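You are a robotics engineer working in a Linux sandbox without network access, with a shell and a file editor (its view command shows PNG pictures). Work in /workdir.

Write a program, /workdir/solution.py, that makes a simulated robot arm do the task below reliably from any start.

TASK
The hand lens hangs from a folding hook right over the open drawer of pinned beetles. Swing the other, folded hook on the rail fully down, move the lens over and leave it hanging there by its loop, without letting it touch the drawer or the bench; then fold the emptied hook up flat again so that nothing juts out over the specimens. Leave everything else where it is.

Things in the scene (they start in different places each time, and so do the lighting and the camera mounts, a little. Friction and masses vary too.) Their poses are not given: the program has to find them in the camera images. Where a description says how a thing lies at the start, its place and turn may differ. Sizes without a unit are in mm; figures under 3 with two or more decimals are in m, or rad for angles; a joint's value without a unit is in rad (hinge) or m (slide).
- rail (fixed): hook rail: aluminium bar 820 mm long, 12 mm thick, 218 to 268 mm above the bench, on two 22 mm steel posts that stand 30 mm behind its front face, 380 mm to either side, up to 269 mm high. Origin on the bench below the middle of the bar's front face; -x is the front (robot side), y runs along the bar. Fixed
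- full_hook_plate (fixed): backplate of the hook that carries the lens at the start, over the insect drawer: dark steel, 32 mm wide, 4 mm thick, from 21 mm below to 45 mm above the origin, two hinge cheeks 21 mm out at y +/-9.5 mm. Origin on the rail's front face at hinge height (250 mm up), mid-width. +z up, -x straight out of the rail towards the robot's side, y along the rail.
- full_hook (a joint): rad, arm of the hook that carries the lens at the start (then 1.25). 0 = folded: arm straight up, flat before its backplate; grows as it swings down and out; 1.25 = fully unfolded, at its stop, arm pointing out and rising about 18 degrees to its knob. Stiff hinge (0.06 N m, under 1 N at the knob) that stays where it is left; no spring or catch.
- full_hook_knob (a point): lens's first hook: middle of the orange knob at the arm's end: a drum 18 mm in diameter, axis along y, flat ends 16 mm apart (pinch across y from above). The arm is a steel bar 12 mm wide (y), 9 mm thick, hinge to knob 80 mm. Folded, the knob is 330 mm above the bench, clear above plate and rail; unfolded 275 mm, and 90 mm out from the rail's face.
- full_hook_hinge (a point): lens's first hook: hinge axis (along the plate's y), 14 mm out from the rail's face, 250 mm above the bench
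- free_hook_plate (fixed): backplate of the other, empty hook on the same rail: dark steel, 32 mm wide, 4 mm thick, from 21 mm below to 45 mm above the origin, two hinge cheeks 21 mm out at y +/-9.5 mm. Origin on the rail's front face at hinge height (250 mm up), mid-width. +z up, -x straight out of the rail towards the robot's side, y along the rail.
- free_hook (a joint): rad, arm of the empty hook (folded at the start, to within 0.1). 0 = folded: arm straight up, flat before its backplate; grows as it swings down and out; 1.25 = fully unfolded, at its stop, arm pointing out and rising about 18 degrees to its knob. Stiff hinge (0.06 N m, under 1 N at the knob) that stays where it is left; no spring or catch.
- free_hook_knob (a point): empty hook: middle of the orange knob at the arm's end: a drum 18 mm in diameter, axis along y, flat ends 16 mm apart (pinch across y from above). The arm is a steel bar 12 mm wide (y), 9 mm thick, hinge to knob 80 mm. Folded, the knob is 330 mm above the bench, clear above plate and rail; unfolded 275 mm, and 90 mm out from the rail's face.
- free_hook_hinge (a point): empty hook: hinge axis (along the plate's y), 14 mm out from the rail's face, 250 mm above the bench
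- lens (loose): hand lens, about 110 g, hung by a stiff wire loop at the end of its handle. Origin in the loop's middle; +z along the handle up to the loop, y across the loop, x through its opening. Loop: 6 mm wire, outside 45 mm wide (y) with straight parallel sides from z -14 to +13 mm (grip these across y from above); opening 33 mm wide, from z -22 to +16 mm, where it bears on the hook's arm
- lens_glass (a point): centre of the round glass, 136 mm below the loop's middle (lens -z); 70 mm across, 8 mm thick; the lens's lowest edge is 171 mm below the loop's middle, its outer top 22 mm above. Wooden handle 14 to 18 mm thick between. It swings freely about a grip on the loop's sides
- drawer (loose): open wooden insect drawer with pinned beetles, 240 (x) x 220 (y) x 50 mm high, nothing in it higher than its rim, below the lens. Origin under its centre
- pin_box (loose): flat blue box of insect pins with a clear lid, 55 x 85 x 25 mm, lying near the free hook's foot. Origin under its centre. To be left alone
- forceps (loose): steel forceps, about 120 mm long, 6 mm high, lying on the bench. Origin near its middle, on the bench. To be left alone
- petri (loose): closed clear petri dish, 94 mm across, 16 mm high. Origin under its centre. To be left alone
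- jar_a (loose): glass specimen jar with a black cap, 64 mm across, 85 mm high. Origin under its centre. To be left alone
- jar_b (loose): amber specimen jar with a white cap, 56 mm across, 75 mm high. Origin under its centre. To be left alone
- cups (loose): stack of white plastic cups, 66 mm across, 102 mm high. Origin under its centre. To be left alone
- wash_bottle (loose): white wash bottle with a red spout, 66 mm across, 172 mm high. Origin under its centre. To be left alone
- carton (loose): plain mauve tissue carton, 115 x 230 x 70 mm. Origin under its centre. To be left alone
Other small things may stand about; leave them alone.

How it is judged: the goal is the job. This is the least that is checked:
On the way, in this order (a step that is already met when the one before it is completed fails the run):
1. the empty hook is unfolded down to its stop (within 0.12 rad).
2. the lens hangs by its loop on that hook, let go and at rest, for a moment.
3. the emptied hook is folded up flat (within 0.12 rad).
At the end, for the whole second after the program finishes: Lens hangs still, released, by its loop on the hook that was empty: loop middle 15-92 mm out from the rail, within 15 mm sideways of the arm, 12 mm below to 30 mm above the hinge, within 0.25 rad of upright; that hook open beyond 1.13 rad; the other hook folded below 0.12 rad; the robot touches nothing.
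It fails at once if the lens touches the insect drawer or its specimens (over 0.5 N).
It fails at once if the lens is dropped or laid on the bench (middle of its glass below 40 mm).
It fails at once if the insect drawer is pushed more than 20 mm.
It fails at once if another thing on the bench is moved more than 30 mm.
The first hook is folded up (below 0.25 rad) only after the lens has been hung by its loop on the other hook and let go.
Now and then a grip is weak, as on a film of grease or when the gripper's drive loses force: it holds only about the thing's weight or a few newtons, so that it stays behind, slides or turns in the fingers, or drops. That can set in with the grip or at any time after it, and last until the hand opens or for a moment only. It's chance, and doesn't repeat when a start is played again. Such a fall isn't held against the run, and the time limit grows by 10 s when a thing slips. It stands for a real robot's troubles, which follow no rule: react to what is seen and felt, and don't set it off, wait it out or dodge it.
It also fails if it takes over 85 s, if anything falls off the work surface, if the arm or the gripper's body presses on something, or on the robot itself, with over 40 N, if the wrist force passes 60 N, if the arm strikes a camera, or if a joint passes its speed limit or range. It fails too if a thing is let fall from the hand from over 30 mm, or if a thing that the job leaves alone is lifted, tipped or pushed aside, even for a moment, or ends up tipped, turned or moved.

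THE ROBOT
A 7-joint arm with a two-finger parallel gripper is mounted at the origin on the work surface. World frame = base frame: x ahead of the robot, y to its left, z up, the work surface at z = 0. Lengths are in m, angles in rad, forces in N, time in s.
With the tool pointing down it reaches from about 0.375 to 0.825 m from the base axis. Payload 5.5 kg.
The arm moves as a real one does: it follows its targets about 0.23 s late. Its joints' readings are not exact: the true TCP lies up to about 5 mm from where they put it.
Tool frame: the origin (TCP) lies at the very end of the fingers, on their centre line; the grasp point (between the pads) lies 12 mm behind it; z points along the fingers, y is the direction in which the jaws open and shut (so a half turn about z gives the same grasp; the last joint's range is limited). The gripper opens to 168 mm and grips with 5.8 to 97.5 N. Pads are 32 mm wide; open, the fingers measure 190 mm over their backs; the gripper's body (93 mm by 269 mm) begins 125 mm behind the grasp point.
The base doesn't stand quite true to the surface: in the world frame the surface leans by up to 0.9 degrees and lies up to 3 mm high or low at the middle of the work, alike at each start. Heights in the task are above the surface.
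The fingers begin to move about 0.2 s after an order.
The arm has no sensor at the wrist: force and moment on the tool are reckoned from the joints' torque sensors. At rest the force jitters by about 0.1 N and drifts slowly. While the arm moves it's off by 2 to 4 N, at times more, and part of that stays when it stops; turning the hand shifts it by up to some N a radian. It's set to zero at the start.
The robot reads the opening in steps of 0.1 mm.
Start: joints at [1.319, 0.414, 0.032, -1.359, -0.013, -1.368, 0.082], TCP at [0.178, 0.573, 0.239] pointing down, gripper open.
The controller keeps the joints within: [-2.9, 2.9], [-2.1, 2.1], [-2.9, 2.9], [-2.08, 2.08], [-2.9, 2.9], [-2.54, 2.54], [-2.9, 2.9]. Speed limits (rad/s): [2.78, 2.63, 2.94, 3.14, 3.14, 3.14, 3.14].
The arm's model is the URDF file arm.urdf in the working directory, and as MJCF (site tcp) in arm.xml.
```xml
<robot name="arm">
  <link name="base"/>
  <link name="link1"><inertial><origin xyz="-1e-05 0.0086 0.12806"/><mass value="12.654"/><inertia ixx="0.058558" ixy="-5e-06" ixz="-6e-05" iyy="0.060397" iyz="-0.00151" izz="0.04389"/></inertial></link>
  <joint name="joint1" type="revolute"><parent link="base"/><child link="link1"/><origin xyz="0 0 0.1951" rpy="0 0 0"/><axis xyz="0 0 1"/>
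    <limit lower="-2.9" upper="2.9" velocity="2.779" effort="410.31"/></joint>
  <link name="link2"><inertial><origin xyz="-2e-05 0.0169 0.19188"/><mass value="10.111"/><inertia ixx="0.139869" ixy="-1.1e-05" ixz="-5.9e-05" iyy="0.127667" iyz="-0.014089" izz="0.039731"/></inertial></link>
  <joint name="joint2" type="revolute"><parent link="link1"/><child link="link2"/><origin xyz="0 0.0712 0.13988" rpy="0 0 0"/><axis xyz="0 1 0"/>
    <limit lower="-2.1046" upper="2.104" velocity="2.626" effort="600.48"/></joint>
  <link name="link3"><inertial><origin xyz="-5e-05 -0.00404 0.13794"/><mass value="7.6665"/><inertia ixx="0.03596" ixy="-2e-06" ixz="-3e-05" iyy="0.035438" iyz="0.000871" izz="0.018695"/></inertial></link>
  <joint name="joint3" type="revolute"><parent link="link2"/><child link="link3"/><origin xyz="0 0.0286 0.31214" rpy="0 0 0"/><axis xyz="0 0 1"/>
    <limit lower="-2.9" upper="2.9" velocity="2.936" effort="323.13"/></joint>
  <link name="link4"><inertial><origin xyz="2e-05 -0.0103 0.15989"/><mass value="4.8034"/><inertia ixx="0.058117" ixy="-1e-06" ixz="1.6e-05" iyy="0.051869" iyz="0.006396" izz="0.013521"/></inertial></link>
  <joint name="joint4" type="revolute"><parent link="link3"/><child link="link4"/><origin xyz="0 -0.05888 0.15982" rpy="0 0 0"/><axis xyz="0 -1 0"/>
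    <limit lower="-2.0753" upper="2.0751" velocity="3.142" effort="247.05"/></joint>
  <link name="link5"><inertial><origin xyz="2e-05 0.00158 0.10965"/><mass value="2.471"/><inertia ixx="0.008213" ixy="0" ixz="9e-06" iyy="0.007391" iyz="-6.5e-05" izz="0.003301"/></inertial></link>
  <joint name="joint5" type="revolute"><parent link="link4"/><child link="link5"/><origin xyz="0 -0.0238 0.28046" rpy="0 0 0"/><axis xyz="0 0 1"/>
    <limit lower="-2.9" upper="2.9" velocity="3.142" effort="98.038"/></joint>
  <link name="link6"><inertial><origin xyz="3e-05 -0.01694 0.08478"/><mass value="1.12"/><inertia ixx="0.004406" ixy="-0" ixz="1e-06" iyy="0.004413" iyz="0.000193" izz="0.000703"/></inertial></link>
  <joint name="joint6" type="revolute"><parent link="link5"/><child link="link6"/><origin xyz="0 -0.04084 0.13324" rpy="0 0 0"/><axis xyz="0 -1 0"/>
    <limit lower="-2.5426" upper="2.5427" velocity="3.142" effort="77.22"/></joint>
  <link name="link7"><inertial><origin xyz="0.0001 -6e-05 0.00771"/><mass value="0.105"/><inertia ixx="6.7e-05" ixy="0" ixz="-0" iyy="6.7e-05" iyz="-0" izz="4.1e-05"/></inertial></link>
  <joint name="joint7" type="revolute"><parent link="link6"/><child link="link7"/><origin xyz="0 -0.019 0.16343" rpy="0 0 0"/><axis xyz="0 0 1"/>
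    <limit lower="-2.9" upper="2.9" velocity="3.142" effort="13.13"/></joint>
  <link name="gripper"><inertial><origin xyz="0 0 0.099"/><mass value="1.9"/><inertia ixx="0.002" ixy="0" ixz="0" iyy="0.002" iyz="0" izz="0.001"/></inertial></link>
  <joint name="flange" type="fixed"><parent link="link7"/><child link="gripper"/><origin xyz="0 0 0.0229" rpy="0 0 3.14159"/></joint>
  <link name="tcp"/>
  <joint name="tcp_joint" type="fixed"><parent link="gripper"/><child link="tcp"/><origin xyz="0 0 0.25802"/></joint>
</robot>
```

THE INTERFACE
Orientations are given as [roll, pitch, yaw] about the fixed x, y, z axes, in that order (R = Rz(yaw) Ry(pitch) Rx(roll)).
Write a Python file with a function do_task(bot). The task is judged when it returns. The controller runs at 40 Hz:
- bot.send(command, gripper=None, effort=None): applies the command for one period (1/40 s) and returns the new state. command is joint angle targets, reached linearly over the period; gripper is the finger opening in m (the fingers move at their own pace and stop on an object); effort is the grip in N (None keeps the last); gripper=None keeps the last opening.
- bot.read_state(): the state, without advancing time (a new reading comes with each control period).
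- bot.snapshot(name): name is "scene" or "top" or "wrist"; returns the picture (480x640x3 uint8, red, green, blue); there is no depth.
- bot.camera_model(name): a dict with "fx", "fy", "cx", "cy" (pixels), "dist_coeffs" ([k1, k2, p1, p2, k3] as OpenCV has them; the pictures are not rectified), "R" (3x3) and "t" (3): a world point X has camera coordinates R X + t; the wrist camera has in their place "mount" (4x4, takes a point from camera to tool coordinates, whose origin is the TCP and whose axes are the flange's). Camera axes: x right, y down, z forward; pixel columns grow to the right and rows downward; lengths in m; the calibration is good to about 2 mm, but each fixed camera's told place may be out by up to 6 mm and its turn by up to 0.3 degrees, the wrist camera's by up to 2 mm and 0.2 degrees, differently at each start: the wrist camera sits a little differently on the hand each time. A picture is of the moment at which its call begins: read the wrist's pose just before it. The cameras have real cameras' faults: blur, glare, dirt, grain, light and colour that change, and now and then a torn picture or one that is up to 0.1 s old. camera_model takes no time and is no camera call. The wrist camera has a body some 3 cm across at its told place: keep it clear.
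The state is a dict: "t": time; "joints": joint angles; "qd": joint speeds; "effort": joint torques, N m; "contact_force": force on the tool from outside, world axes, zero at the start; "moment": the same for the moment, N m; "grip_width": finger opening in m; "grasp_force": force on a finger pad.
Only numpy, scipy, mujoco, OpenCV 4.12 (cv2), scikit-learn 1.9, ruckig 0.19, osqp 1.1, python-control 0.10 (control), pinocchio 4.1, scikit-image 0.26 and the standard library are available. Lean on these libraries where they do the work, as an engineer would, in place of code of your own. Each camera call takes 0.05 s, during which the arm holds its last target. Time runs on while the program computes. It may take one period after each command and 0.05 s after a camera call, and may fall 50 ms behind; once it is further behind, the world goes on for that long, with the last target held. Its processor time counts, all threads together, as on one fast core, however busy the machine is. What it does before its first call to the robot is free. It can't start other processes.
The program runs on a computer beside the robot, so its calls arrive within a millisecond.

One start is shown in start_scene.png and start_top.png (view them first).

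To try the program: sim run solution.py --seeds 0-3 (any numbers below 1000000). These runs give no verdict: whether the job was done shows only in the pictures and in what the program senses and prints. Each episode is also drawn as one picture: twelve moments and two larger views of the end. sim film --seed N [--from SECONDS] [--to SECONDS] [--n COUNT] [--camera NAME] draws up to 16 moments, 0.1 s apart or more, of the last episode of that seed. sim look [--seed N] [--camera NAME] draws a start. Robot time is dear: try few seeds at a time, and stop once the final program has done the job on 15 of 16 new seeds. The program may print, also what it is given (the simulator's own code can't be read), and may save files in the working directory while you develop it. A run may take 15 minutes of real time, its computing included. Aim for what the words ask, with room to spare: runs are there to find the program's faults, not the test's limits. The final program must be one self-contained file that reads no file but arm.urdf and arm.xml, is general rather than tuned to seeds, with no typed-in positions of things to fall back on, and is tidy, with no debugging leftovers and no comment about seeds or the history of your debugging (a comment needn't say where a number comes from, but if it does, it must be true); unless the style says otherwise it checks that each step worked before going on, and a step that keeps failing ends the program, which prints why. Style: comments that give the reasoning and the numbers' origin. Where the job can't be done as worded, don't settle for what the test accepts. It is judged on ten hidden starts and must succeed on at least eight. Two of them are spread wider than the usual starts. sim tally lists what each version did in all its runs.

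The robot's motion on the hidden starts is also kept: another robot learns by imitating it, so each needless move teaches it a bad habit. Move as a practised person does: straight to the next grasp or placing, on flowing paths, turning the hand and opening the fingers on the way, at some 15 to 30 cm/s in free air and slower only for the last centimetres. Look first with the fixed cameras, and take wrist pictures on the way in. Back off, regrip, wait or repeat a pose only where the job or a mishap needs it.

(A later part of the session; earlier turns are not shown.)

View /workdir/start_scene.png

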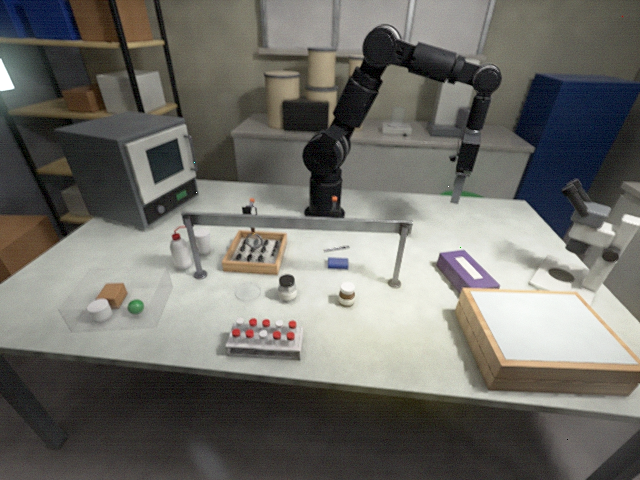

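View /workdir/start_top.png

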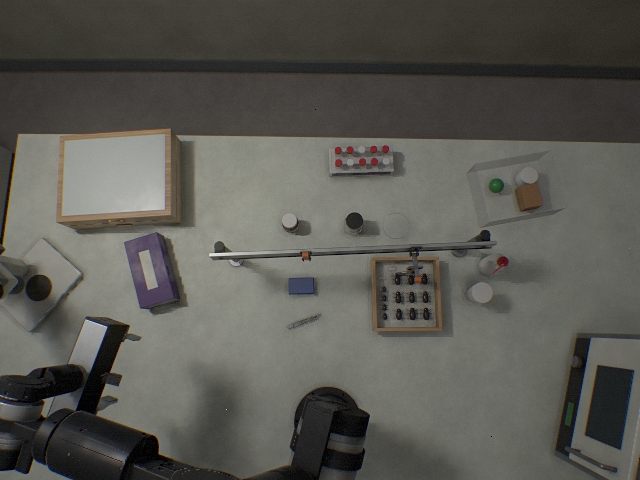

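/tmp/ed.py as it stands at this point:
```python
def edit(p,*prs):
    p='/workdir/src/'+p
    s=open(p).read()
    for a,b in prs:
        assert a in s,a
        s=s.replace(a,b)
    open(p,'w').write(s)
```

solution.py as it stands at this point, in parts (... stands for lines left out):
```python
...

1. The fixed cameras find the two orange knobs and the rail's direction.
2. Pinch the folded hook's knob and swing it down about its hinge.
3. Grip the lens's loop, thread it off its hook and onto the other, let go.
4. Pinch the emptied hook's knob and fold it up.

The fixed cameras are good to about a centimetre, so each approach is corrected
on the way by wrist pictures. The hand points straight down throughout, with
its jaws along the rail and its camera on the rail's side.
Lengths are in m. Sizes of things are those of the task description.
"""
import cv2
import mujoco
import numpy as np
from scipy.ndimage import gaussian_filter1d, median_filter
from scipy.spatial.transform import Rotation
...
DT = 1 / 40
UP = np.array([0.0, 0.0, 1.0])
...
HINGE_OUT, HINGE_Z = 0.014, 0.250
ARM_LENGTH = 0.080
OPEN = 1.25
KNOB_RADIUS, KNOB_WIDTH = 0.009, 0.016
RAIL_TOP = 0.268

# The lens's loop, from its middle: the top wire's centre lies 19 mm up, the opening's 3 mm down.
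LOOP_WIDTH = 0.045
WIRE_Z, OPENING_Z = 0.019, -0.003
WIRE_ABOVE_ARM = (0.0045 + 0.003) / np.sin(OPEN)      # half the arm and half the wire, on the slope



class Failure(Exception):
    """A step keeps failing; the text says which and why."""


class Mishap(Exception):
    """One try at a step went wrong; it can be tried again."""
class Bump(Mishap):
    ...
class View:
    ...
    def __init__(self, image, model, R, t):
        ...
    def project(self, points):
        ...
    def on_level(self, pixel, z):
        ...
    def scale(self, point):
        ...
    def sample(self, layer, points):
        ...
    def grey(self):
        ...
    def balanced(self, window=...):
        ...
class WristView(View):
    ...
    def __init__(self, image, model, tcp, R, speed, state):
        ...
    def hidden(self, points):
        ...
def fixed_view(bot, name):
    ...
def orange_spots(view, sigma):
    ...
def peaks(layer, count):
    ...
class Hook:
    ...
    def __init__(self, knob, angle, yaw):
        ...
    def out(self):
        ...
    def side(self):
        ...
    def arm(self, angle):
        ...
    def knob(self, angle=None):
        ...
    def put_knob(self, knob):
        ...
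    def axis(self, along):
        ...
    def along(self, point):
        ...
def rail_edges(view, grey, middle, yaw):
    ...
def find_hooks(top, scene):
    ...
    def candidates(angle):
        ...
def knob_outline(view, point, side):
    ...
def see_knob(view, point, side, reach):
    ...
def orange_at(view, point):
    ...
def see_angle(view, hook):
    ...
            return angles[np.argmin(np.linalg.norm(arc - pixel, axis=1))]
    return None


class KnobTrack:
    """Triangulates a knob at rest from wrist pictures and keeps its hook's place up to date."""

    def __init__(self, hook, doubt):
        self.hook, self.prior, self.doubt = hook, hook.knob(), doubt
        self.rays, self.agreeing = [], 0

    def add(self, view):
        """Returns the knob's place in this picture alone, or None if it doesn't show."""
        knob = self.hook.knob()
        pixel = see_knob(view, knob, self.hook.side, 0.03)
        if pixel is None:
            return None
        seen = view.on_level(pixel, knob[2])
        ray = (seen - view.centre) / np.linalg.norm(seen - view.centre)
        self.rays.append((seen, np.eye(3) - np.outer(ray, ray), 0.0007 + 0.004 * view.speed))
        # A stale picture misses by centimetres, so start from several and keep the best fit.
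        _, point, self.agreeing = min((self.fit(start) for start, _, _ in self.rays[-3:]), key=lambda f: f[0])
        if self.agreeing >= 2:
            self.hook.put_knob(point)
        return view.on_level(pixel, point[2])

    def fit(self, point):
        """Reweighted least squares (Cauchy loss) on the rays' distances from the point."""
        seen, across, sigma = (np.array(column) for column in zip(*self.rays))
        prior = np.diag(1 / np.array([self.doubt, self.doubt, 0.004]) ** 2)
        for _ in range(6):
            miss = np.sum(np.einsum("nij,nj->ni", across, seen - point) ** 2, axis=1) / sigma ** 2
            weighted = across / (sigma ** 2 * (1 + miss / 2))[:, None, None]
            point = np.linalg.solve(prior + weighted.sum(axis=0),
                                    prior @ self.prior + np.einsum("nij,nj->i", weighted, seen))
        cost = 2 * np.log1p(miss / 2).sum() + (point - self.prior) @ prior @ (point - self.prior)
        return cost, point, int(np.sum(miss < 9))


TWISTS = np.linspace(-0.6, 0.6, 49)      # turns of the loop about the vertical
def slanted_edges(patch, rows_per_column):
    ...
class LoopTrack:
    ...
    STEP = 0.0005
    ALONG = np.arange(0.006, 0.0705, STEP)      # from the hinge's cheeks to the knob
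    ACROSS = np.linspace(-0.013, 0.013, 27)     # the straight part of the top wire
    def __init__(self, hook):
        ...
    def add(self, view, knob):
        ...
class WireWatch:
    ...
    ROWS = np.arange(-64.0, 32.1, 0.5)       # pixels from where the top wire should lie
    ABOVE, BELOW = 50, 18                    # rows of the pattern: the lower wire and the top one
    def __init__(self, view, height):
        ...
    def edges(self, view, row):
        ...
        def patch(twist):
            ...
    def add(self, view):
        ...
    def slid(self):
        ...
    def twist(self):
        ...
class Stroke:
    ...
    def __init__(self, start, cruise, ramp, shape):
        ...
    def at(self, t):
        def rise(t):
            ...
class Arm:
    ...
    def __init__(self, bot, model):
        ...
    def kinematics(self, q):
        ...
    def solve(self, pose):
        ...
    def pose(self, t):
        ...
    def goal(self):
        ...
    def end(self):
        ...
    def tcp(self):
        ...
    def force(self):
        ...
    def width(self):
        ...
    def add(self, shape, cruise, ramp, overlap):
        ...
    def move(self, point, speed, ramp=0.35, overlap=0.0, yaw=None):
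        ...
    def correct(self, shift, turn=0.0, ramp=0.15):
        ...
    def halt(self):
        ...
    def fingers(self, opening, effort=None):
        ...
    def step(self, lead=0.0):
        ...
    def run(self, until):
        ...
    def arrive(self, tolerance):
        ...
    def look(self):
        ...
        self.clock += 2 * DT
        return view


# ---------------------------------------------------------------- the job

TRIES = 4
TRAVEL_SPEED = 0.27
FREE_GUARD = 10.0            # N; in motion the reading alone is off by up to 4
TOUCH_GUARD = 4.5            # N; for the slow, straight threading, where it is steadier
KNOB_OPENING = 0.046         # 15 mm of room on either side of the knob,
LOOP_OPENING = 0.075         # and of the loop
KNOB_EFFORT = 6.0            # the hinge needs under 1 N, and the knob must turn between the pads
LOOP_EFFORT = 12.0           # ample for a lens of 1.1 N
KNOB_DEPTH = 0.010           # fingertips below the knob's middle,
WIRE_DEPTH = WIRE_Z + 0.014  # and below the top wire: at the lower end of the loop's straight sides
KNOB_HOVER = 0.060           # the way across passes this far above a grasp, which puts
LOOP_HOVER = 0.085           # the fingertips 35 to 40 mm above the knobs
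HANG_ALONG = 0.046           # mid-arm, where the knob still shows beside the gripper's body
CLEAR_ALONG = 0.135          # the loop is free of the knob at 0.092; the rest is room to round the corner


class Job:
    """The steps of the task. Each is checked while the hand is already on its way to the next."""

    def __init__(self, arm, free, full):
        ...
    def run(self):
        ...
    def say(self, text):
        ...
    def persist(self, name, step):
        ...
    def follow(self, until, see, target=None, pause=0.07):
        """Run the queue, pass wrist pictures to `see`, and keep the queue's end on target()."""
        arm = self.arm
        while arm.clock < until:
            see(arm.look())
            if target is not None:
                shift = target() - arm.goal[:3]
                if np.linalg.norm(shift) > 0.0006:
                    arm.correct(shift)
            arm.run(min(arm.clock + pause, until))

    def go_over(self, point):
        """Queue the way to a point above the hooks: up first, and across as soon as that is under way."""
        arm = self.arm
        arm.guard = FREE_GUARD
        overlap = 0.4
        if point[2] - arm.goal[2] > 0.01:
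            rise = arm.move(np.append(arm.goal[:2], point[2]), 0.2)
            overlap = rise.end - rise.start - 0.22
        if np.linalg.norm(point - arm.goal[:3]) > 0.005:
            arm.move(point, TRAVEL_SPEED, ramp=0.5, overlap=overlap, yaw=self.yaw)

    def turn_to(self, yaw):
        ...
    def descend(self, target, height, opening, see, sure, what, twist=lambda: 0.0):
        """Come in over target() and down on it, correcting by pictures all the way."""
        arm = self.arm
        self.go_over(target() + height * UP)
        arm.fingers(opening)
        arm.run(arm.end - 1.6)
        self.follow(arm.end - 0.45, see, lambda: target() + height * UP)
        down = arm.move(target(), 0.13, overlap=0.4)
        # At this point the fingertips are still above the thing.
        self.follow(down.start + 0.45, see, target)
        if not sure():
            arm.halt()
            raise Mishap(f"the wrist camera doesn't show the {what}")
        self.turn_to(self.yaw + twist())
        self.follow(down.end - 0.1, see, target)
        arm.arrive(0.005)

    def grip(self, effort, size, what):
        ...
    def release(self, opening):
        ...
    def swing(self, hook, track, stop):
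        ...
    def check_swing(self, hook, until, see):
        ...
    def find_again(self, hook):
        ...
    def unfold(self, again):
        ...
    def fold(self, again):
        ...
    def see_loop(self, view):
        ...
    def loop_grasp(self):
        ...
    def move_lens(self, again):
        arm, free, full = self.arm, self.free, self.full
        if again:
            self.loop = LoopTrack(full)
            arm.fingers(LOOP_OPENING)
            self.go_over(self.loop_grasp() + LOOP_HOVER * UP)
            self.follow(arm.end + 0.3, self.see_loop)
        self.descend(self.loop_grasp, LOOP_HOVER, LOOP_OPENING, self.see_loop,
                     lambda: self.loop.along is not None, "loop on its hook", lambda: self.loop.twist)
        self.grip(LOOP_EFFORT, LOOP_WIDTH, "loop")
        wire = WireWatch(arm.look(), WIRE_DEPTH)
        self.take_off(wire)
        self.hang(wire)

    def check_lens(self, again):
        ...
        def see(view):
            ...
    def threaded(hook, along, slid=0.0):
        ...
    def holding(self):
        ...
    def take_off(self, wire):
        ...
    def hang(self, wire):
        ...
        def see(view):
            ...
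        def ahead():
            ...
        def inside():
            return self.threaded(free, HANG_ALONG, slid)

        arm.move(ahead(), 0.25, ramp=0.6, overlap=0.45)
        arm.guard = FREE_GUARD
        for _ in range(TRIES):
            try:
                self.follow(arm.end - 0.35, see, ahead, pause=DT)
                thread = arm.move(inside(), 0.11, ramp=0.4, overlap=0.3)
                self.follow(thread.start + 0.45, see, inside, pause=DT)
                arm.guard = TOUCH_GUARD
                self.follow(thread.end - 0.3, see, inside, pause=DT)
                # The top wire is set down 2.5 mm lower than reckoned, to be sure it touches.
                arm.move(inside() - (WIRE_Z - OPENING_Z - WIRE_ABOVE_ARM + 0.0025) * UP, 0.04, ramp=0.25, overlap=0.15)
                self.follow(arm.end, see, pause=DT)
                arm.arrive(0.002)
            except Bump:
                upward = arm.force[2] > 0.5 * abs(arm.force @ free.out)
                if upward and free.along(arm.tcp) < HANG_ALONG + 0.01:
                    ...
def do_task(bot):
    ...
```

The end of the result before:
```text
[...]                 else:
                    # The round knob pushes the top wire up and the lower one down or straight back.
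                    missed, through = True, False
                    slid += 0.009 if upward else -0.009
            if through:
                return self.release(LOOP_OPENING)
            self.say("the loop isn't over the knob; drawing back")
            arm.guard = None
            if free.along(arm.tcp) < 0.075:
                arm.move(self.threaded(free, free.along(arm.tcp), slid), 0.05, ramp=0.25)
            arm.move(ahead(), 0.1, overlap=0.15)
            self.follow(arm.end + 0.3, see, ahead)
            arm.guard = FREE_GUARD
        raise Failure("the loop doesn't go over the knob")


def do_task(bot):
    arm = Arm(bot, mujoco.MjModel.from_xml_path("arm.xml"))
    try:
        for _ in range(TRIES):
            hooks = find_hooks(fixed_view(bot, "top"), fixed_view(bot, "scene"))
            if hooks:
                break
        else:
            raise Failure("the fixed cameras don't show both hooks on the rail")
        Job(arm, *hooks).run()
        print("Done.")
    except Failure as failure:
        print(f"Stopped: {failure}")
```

```bash
cd /tmp; python - <<'E'
from ed import edit
edit('a_head.py',("on the slope\n\n\n\n","on the slope\n\n\n"),("The hand points straight down throughout, with\nits jaws along the rail and its camera on the rail's side.","The hand points down throughout, with its jaws\nalong the rail and its camera on the rail's side."))
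edit('e_task.py',("        arm, free, full = self.arm, self.free, self.full\n        if again:\n            self.loop = LoopTrack(full)","        arm = self.arm\n        if again:\n            self.loop = LoopTrack(self.full)"),
("35 to 40 mm above","some 40 mm above"),
("if upward and free.along(arm.tcp) < HANG_ALONG + 0.01:","if (upward and free.along(arm.tcp) < HANG_ALONG + 0.01) or not self.holding():"),
("CLEAR_ALONG = 0.135          # the loop is free of the knob at 0.092; the rest is room to round the corner","CLEAR_ALONG = 0.135          # the loop is free of the knob at 0.092; the rest is room to round the corner"),
("TRAVEL_SPEED = 0.27","TRAVEL_SPEED = 0.27          # m/s"),
("        arm.run(arm.end - 1.6)\n","        arm.run(arm.end - 1.6)           # earlier, the thing is outside the wrist picture\n"))
edit('c_wrist.py',("        self.rays.append((seen","        # A ray is good to about a pixel (0.7 mm) at rest, and worse in motion.\n        self.rays.append((seen"),
('''    def __init__(self, hook, doubt):
''','''    def __init__(self, hook, doubt):
        """`doubt`: how far sideways the knob may be from where the hook now puts it."""
'''),("self.doubt, 0.004]) ** 2)","self.doubt, 0.004]) ** 2)      # its height is nearly known"))
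E
cd /workdir; cat src/[a-z]_*.py > solution.py; python -m pyflakes solution.py; sed -n 335,625p solution.py; sim run solution.py --seeds 100-107
```

```text
            miss = np.sum(np.einsum("nij,nj->ni", across, seen - point) ** 2, axis=1) / sigma ** 2
            weighted = across / (sigma ** 2 * (1 + miss / 2))[:, None, None]
            point = np.linalg.solve(prior + weighted.sum(axis=0),
                                    prior @ self.prior + np.einsum("nij,nj->i", weighted, seen))
        cost = 2 * np.log1p(miss / 2).sum() + (point - self.prior) @ prior @ (point - self.prior)
        return cost, point, int(np.sum(miss < 9))


TWISTS = np.linspace(-0.6, 0.6, 49)      # turns of the loop about the vertical


def slanted_edges(patch, rows_per_column):
    """Sharpness, by twist and row, of a patch averaged along slanting lines: a wire's
    edges stay sharpest along its own slant."""
    edges = gaussian_filter1d(patch, 1.5, axis=0, order=2)
    rows, columns = np.indices(patch.shape, dtype=np.float32)
    drop = rows_per_column * (columns - columns.mean())
    return np.mean([cv2.remap(edges, columns, np.float32(rows + np.tan(twist) * drop), cv2.INTER_LINEAR)
                    for twist in TWISTS], axis=2) ** 2


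class LoopTrack:
    """Finds the loop on an unfolded arm: its top wire is the one stripe across the arm's plain upper face."""

    STEP = 0.0005
    ALONG = np.arange(0.006, 0.0705, STEP)      # from the hinge's cheeks to the knob
    ACROSS = np.linspace(-0.013, 0.013, 27)     # the straight part of the top wire

    def __init__(self, hook):
        self.hook, self.stripes, self.slants = hook, [], []
        self.along, self.twist = None, 0.0      # the wire's distance from the hinge, and its turn about z

    def add(self, view, knob):
        """`knob` is the knob's place in this very picture, which cancels a stale pose."""
        hook = self.hook
        across, along = np.meshgrid(self.ACROSS, self.ALONG)
        points = (knob + (along / ARM_LENGTH - 1)[..., None] * hook.arm(OPEN) + across[..., None] * hook.side
                  + WIRE_ABOVE_ARM * UP)
        if view.hidden(points[::8, 13]):
            return
        patch = np.log(view.sample(view.grey(), points) + 10)
        # The median ignores a 6 mm wire but follows broad shading and the edges of shadows.
        shade = patch[:, 10:17].mean(axis=1)
        self.stripes.append(np.abs(shade - median_filter(shade, 29, mode="nearest")))
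        self.slants.append(slanted_edges(patch, 0.001 / self.STEP))

        stripe = gaussian_filter1d(np.mean(self.stripes[-6:], axis=0), 0.002 / self.STEP)
        best = np.argmax(stripe * ((self.ALONG > 0.013) & (self.ALONG < 0.066)))
        self.along = None
        if len(self.stripes) >= 2 and stripe[best] > max(0.015, 3 * np.median(stripe)):
            # The stripe includes the wire's shadow; the long edges nearby are the wire's own.
            near = slice(best - 12, best + 13)
            sharp = np.sum(self.slants[-6:], axis=0)
            slant = np.argmax(gaussian_filter1d(sharp[:, near].sum(axis=1), 1))
            middle = np.argmax(gaussian_filter1d(np.sqrt(sharp[slant]), 0.002 / self.STEP)[near])
            self.along, self.twist = self.ALONG[near][middle], TWISTS[slant]


class WireWatch:
    """Follows the held loop between the fingers, to tell how far it has slid down and turned.

    The camera looks past the fingers at 20 degrees, so 1.5 mm of sliding show as one pixel.
    """

    ROWS = np.arange(-64.0, 32.1, 0.5)       # pixels from where the top wire should lie
    ABOVE, BELOW = 50, 18                    # rows of the pattern: the lower wire and the top one

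    def __init__(self, view, height):
        """`height`: of the top wire above the fingertips."""
        wire = view.tcp - height * view.tool[:, 2]
        self.pixel = view.project(wire)
        self.per_row = 0.5 * 0.01 / (self.pixel[1] - view.project(wire + 0.01 * view.tool[:, 2])[1])
        half = int(0.017 * view.scale(wire))
        self.columns, self.rows = np.meshgrid(np.arange(-half, half + 1), self.ROWS)
        self.slides, self.turns, self.seen = [0.0] * 3, [], True
        edges = self.edges(view, np.argmin(np.abs(self.ROWS)))
        self.turns *= 3
        # The wire is the pair of edges 6 mm (some 11 pixels) apart nearest to where it should be.
        rows = edges.mean(axis=1)
        pair = np.minimum(np.roll(rows, 11), np.roll(rows, -11)) + gaussian_filter1d(rows, 7)
        self.top = np.argmax(pair * np.exp(-0.5 * (self.ROWS / 20) ** 2) * (np.abs(self.ROWS) < 15)) - self.ABOVE
        self.pattern = edges[self.top:self.top + self.ABOVE + self.BELOW]

    def edges(self, view, row):
        """Notes the turn of the wire near this row and returns, with the turn taken out, the
        strength of sharp level edges. The background is out of focus and has few."""
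        grey = view.grey()

        def patch(twist):
            u, v = self.pixel[0] + self.columns, self.pixel[1] + self.rows - np.tan(twist) * self.columns
            return np.log(cv2.remap(grey, np.float32(u), np.float32(v), cv2.INTER_LINEAR) + 15)

        sharp = slanted_edges(patch(0)[:, 8:-8], -2)[:, row - 26:row + 27].sum(axis=1)
        # A turned loop is narrower between the pads, which bounds the turn. Held square, it was
        # measured at 44.75 mm less 0.021 mm a newton; 6 mm of that is wire and doesn't turn.
        most = 0.08 + 1.3 * np.arccos(np.clip((view.width - 0.006) / (0.03875 - 2.1e-5 * view.squeeze), 0, 1))
        self.turns.append(TWISTS[np.argmax(gaussian_filter1d(sharp, 1) * (np.abs(TWISTS) < most))])
        level = cv2.GaussianBlur(patch(self.twist), (0, 0), sigmaX=1.5, sigmaY=1.2)
        return np.sqrt(np.abs(np.gradient(level - gaussian_filter1d(level, 8, axis=0), axis=0)))

    def add(self, view):
        edges = self.edges(view, self.top + self.ABOVE - int(self.slid / self.per_row))
        match = cv2.matchTemplate(edges, self.pattern, cv2.TM_CCOEFF_NORMED).ravel()
        slid = (self.top - np.arange(len(match))) * self.per_row
        best = np.argmax(match - 6 * np.abs(slid - self.slid) - (slid < -0.008) - (slid > 0.03))
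        self.seen = match[best] > 0.35
        if self.seen:
            self.slides.append(slid[best])
            if abs(slid[best] - self.slid) < 0.002:      # follow the light as it changes on the wire
                self.pattern = 0.75 * self.pattern + 0.25 * edges[best:best + len(self.pattern)]
        elif view.width > LOOP_WIDTH - 0.002:            # a big turn can itself spoil the match
            self.turns.pop()

    # Medians, so that one bad picture doesn't count.
    @property
    def slid(self):
        return float(np.median(self.slides[-3:]))

    @property
    def twist(self):
        return float(np.median(self.turns[-3:]))


# ---------------------------------------------------------------- moving

class Stroke:
    """One movement: shape(0..1) is its displacement (x, y, z, yaw), run at a steady
    speed between two raised-cosine ramps. Strokes add up, so one that starts while
    another ends rounds the corner, and a correction needn't stop the hand."""

    def __init__(self, start, cruise, ramp, shape):
        self.start, self.cruise, self.ramp, self.shape = start, max(cruise, ramp), ramp, shape
        self.end = start + self.cruise + ramp

    def at(self, t):
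        def rise(t):
            x = np.clip(t / self.ramp, 0, 1)
            return self.ramp * (x - np.sin(np.pi * x) / np.pi) / 2 + max(t - self.ramp, 0)
        t = min(t, self.end) - self.start
        return self.shape((rise(t) - rise(t - self.cruise)) / self.cruise)


class Arm:
    """Streams the sum of the strokes to the joints, with the hand pointing down."""

    def __init__(self, bot, model):
        self.bot, self.model, self.data = bot, model, mujoco.MjData(model)
        self.state = bot.read_state()
        self.q = np.array(self.state["joints"])
        point, R = self.kinematics(self.q)
        self.origin = np.append(point, np.arctan2(R[1, 0], R[0, 0]))
        self.strokes = []
        self.clock = 0.0
        self.opening = self.effort = None
        self.drift = np.zeros(3)       # what the force reading shows with nothing touched
        self.guard = None              # a force beyond this raises Bump
        self.camera = bot.camera_model("wrist")

    def kinematics(self, q):
        self.data.qpos[:] = q
        mujoco.mj_kinematics(self.model, self.data)
        return self.data.site_xpos[0].copy(), self.data.site_xmat[0].reshape(3, 3).copy()

    def solve(self, pose):
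        """Joints for a pose, near the last ones; the spare freedom keeps the elbow upright."""
        c, s = np.cos(pose[3]), np.sin(pose[3])
        # The arm is straight when its wrist (0.444 above the fingertips) is 0.886 from the shoulder
        # (0.335 up). Past 0.85 the hand leans about its jaw axis, which brings the wrist back in.
        stretch = np.linalg.norm(pose[:3] + (0.444 - 0.335) * UP) - 0.85
        lean = 0.01 * np.logaddexp(0, stretch / 0.01) / 0.35
        wanted = np.array([[c, s, 0], [s, -c, 0], [0, 0, -1]]) @ Rotation.from_rotvec([0, lean, 0]).as_matrix()
        q, J = self.q.copy(), np.zeros((7, 7))
        J[6, 2] = 1
        for _ in range(3):
            point, R = self.kinematics(q)
            mujoco.mj_comPos(self.model, self.data)
            mujoco.mj_jacSite(self.model, self.data, J[:3], J[3:6], 0)
            error = np.r_[pose[:3] - point, Rotation.from_matrix(wanted @ R.T).as_rotvec(), 0]
            q += np.linalg.solve(J.T @ J + 1e-6 * np.eye(7), J.T @ error)
        if np.any(np.abs(q) > self.model.jnt_range[:, 1] - 0.02) or np.abs(q - self.q).max() > 0.2:
            raise Failure(f"{np.round(pose[:3], 3)} is out of the arm's reach")
        return q

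    def pose(self, t):
        return self.origin + sum(stroke.at(t) for stroke in self.strokes)

    @property
    def goal(self):
        return self.pose(np.inf)

    @property
    def end(self):
        return max([self.clock] + [stroke.end for stroke in self.strokes])

    @property
    def tcp(self):
        return self.kinematics(self.state["joints"])[0]

    @property
    def force(self):
        return np.asarray(self.state["contact_force"]) - self.drift

    @property
    def width(self):
        return self.state["grip_width"]

    def add(self, shape, cruise, ramp, overlap):
        stroke = Stroke(max(self.clock, self.end - overlap), cruise, ramp, shape)
        self.strokes.append(stroke)
        return stroke

    def move(self, point, speed, ramp=0.35, overlap=0.0, yaw=None):
        """Queue a straight stroke that starts `overlap` seconds before the queue ends."""
        goal = self.goal
        change = np.append(point, goal[3] if yaw is None else yaw) - goal
        cruise = max(np.linalg.norm(change[:3]) / speed, abs(change[3]) / 1.2)
        return self.add(lambda s: s * change, cruise, ramp, overlap)

    def correct(self, shift, turn=0.0, ramp=0.15):
        """Shift everything queued, starting now."""
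        change = np.append(shift, turn)
        return self.add(lambda s: s * change, np.linalg.norm(shift) / 0.05, ramp, np.inf)

    def halt(self):
        """Drop the queue and stop. The target runs ahead of the hand, so it is drawn back to the hand."""
        self.origin, self.strokes = self.pose(self.clock), []
        back = np.append(self.tcp - self.origin[:3], 0)
        self.add(lambda s: s * back, np.linalg.norm(back) / 0.5, DT, 0)

    def fingers(self, opening, effort=None):
        self.opening, self.effort = opening, effort

    def step(self, lead=0.0):
        self.clock += DT
        self.q = self.solve(self.pose(self.clock + lead))
        self.state = self.bot.send(self.q, gripper=self.opening, effort=self.effort)
        for stroke in [s for s in self.strokes if s.end <= self.clock]:
            self.origin = self.origin + stroke.shape(1.0)
            self.strokes.remove(stroke)
        if self.guard is not None:
            if np.linalg.norm(self.force) > self.guard:
                self.halt()
                self.guard = None
                raise Bump(f"met {np.linalg.norm(self.force):.0f} N at {np.round(self.tcp, 3)}")
            self.drift = self.drift + self.force * DT / 0.7

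    def run(self, until):
        while self.clock < until:
            self.step()

    def arrive(self, tolerance):
        """Finish the queue and give the lagging hand up to 0.6 s to come this close."""
        self.run(self.end)
        deadline = self.clock + 0.6
        while np.linalg.norm(self.tcp - self.goal[:3]) > tolerance and self.clock < deadline:
            self.step()

    def look(self):
        """A wrist picture. The target is held for two periods meanwhile; sending it
        one period early and catching up afterwards keeps the hand's pace even."""
        self.step(lead=DT)
        self.state = self.bot.read_state()
        point, R = self.kinematics(self.state["joints"])
        ahead, _ = self.kinematics(self.state["joints"] + DT * np.asarray(self.state["qd"]))
        view = WristView(self.bot.snapshot("wrist"), self.camera, point, R,
                         np.linalg.norm(ahead - point) / DT, self.state)
        self.clock += 2 * DT
        return view


# ---------------------------------------------------------------- the job

TRIES = 4
TRAVEL_SPEED = 0.27          # m/s
FREE_GUARD = 10.0            # N; in motion the reading alone is off by up to 4
TOUCH_GUARD = 4.5            # N; for the slow, straight threading, where it is steadier
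KNOB_OPENING = 0.046         # 15 mm of room on either side of the knob,
LOOP_OPENING = 0.075         # and of the loop
KNOB_EFFORT = 6.0            # the hinge needs under 1 N, and the knob must turn between the pads
LOOP_EFFORT = 12.0           # ample for a lens of 1.1 N
KNOB_DEPTH = 0.010           # fingertips below the knob's middle,
WIRE_DEPTH = WIRE_Z + 0.014  # and below the top wire: at the lower end of the loop's straight sides
KNOB_HOVER = 0.060           # the way across passes this far above a grasp, which puts
LOOP_HOVER = 0.085           # the fingertips some 40 mm above the knobs
HANG_ALONG = 0.046           # mid-arm, where the knob still shows beside the gripper's body
CLEAR_ALONG = 0.135          # the loop is free of the knob at 0.092; the rest is room to round the corner


class Job:
    """The steps of the task. Each is checked while the hand is already on its way to the next."""

seed 100: ran (22.32 s, 0.17 s of it while the program computed)
  peaks (forces smoothed over 0.04 s; joint_speed as a share of its limit): {'wrist_N': 15.36, 'joint_speed': 0.27}
  printed:
     8.3 s: the hook stands at 1.25 rad
    16.1 s: the lens hangs 44 mm along the new hook
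    20.9 s: the hook stands at -0.01 rad
    Done.
seed 101: ran (21.6 s, 0.17 s of it while the program computed)
  peaks (forces smoothed over 0.04 s; joint_speed as a share of its limit): {'wrist_N': 12.23, 'joint_speed': 0.26}
  printed:
     7.1 s: the hook stands at 1.27 rad
    15.2 s: the lens hangs 44 mm along the new hook
    20.2 s: the hook stands at -0.02 rad
    Done.
seed 102: ran (20.7 s)
  peaks (forces smoothed over 0.04 s; joint_speed as a share of its limit): {'wrist_N': 15.39, 'joint_speed': 0.28}
  printed:
     6.7 s: the hook stands at 1.24 rad
     9.8 s: the loop may be slipping; gripping harder
    14.6 s: the lens hangs 45 mm along the new hook
    19.2 s: the hook stands at -0.03 rad
    Done.
seed 103: ran (21.3 s, 0.15 s of it while the program computed)
  peaks (forces smoothed over 0.04 s; joint_speed as a share of its limit): {'wrist_N': 14.8, 'joint_speed': 0.23}
  printed:
     7.8 s: the hook stands at 1.24 rad
    15.3 s: the lens hangs 44 mm along the new hook
    19.9 s: the hook stands at -0.01 rad
    Done.
seed 104: ran (21.47 s)
  peaks (forces smoothed over 0.04 s; joint_speed as a share of its limit): {'wrist_N': 12.41, 'joint_speed': 0.24}
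  printed:
     7.8 s: the hook stands at 1.24 rad
    15.5 s: the lens hangs 44 mm along the new hook
    20.1 s: the hook stands at -0.01 rad
    Done.
seed 105: ran (20.5 s)
  peaks (forces smoothed over 0.04 s; joint_speed as a share of its limit): {'wrist_N': 14.86, 'joint_speed': 0.26}
  printed:
     6.8 s: the hook stands at 1.24 rad
    14.3 s: the lens hangs 45 mm along the new hook
    19.1 s: the hook stands at 0.01 rad
    Done.
seed 106: ran (21.97 s, 0.17 s of it while the program computed)
  peaks (forces smoothed over 0.04 s; joint_speed as a share of its limit): {'wrist_N': 14.53, 'joint_speed': 0.25}
  printed:
     8.0 s: the hook stands at 1.24 rad
    15.8 s: the lens hangs 46 mm along the new hook
    20.5 s: the hook stands at -0.01 rad
    Done.
seed 107: ran (24.02 s, 0.17 s of it while the program computed)
  peaks (forces smoothed over 0.04 s; joint_speed as a share of its limit): {'wrist_N': 14.48, 'joint_speed': 0.36}
  printed:
     7.2 s: the hook stands at 1.24 rad
    10.0 s: moving the lens: the grip on the loop gave way
    18.2 s: the lens hangs 45 mm along the new hook
    22.6 s: the hook stands at -0.02 rad
    Done.
seed 100 drawn, picture: /workdir/pics/film_53_100.png
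seed 101 drawn, picture: /workdir/pics/film_53_101.png
seed 102 drawn, picture: /workdir/pics/film_53_102.png
seed 103 drawn, picture: /workdir/pics/film_53_103.png
seed 104 drawn, picture: /workdir/pics/film_53_104.png
seed 105 drawn, picture: /workdir/pics/film_53_105.png
seed 106 drawn, picture: /workdir/pics/film_53_106.png
seed 107 drawn, picture: /workdir/pics/film_53_107.png
8 run
```

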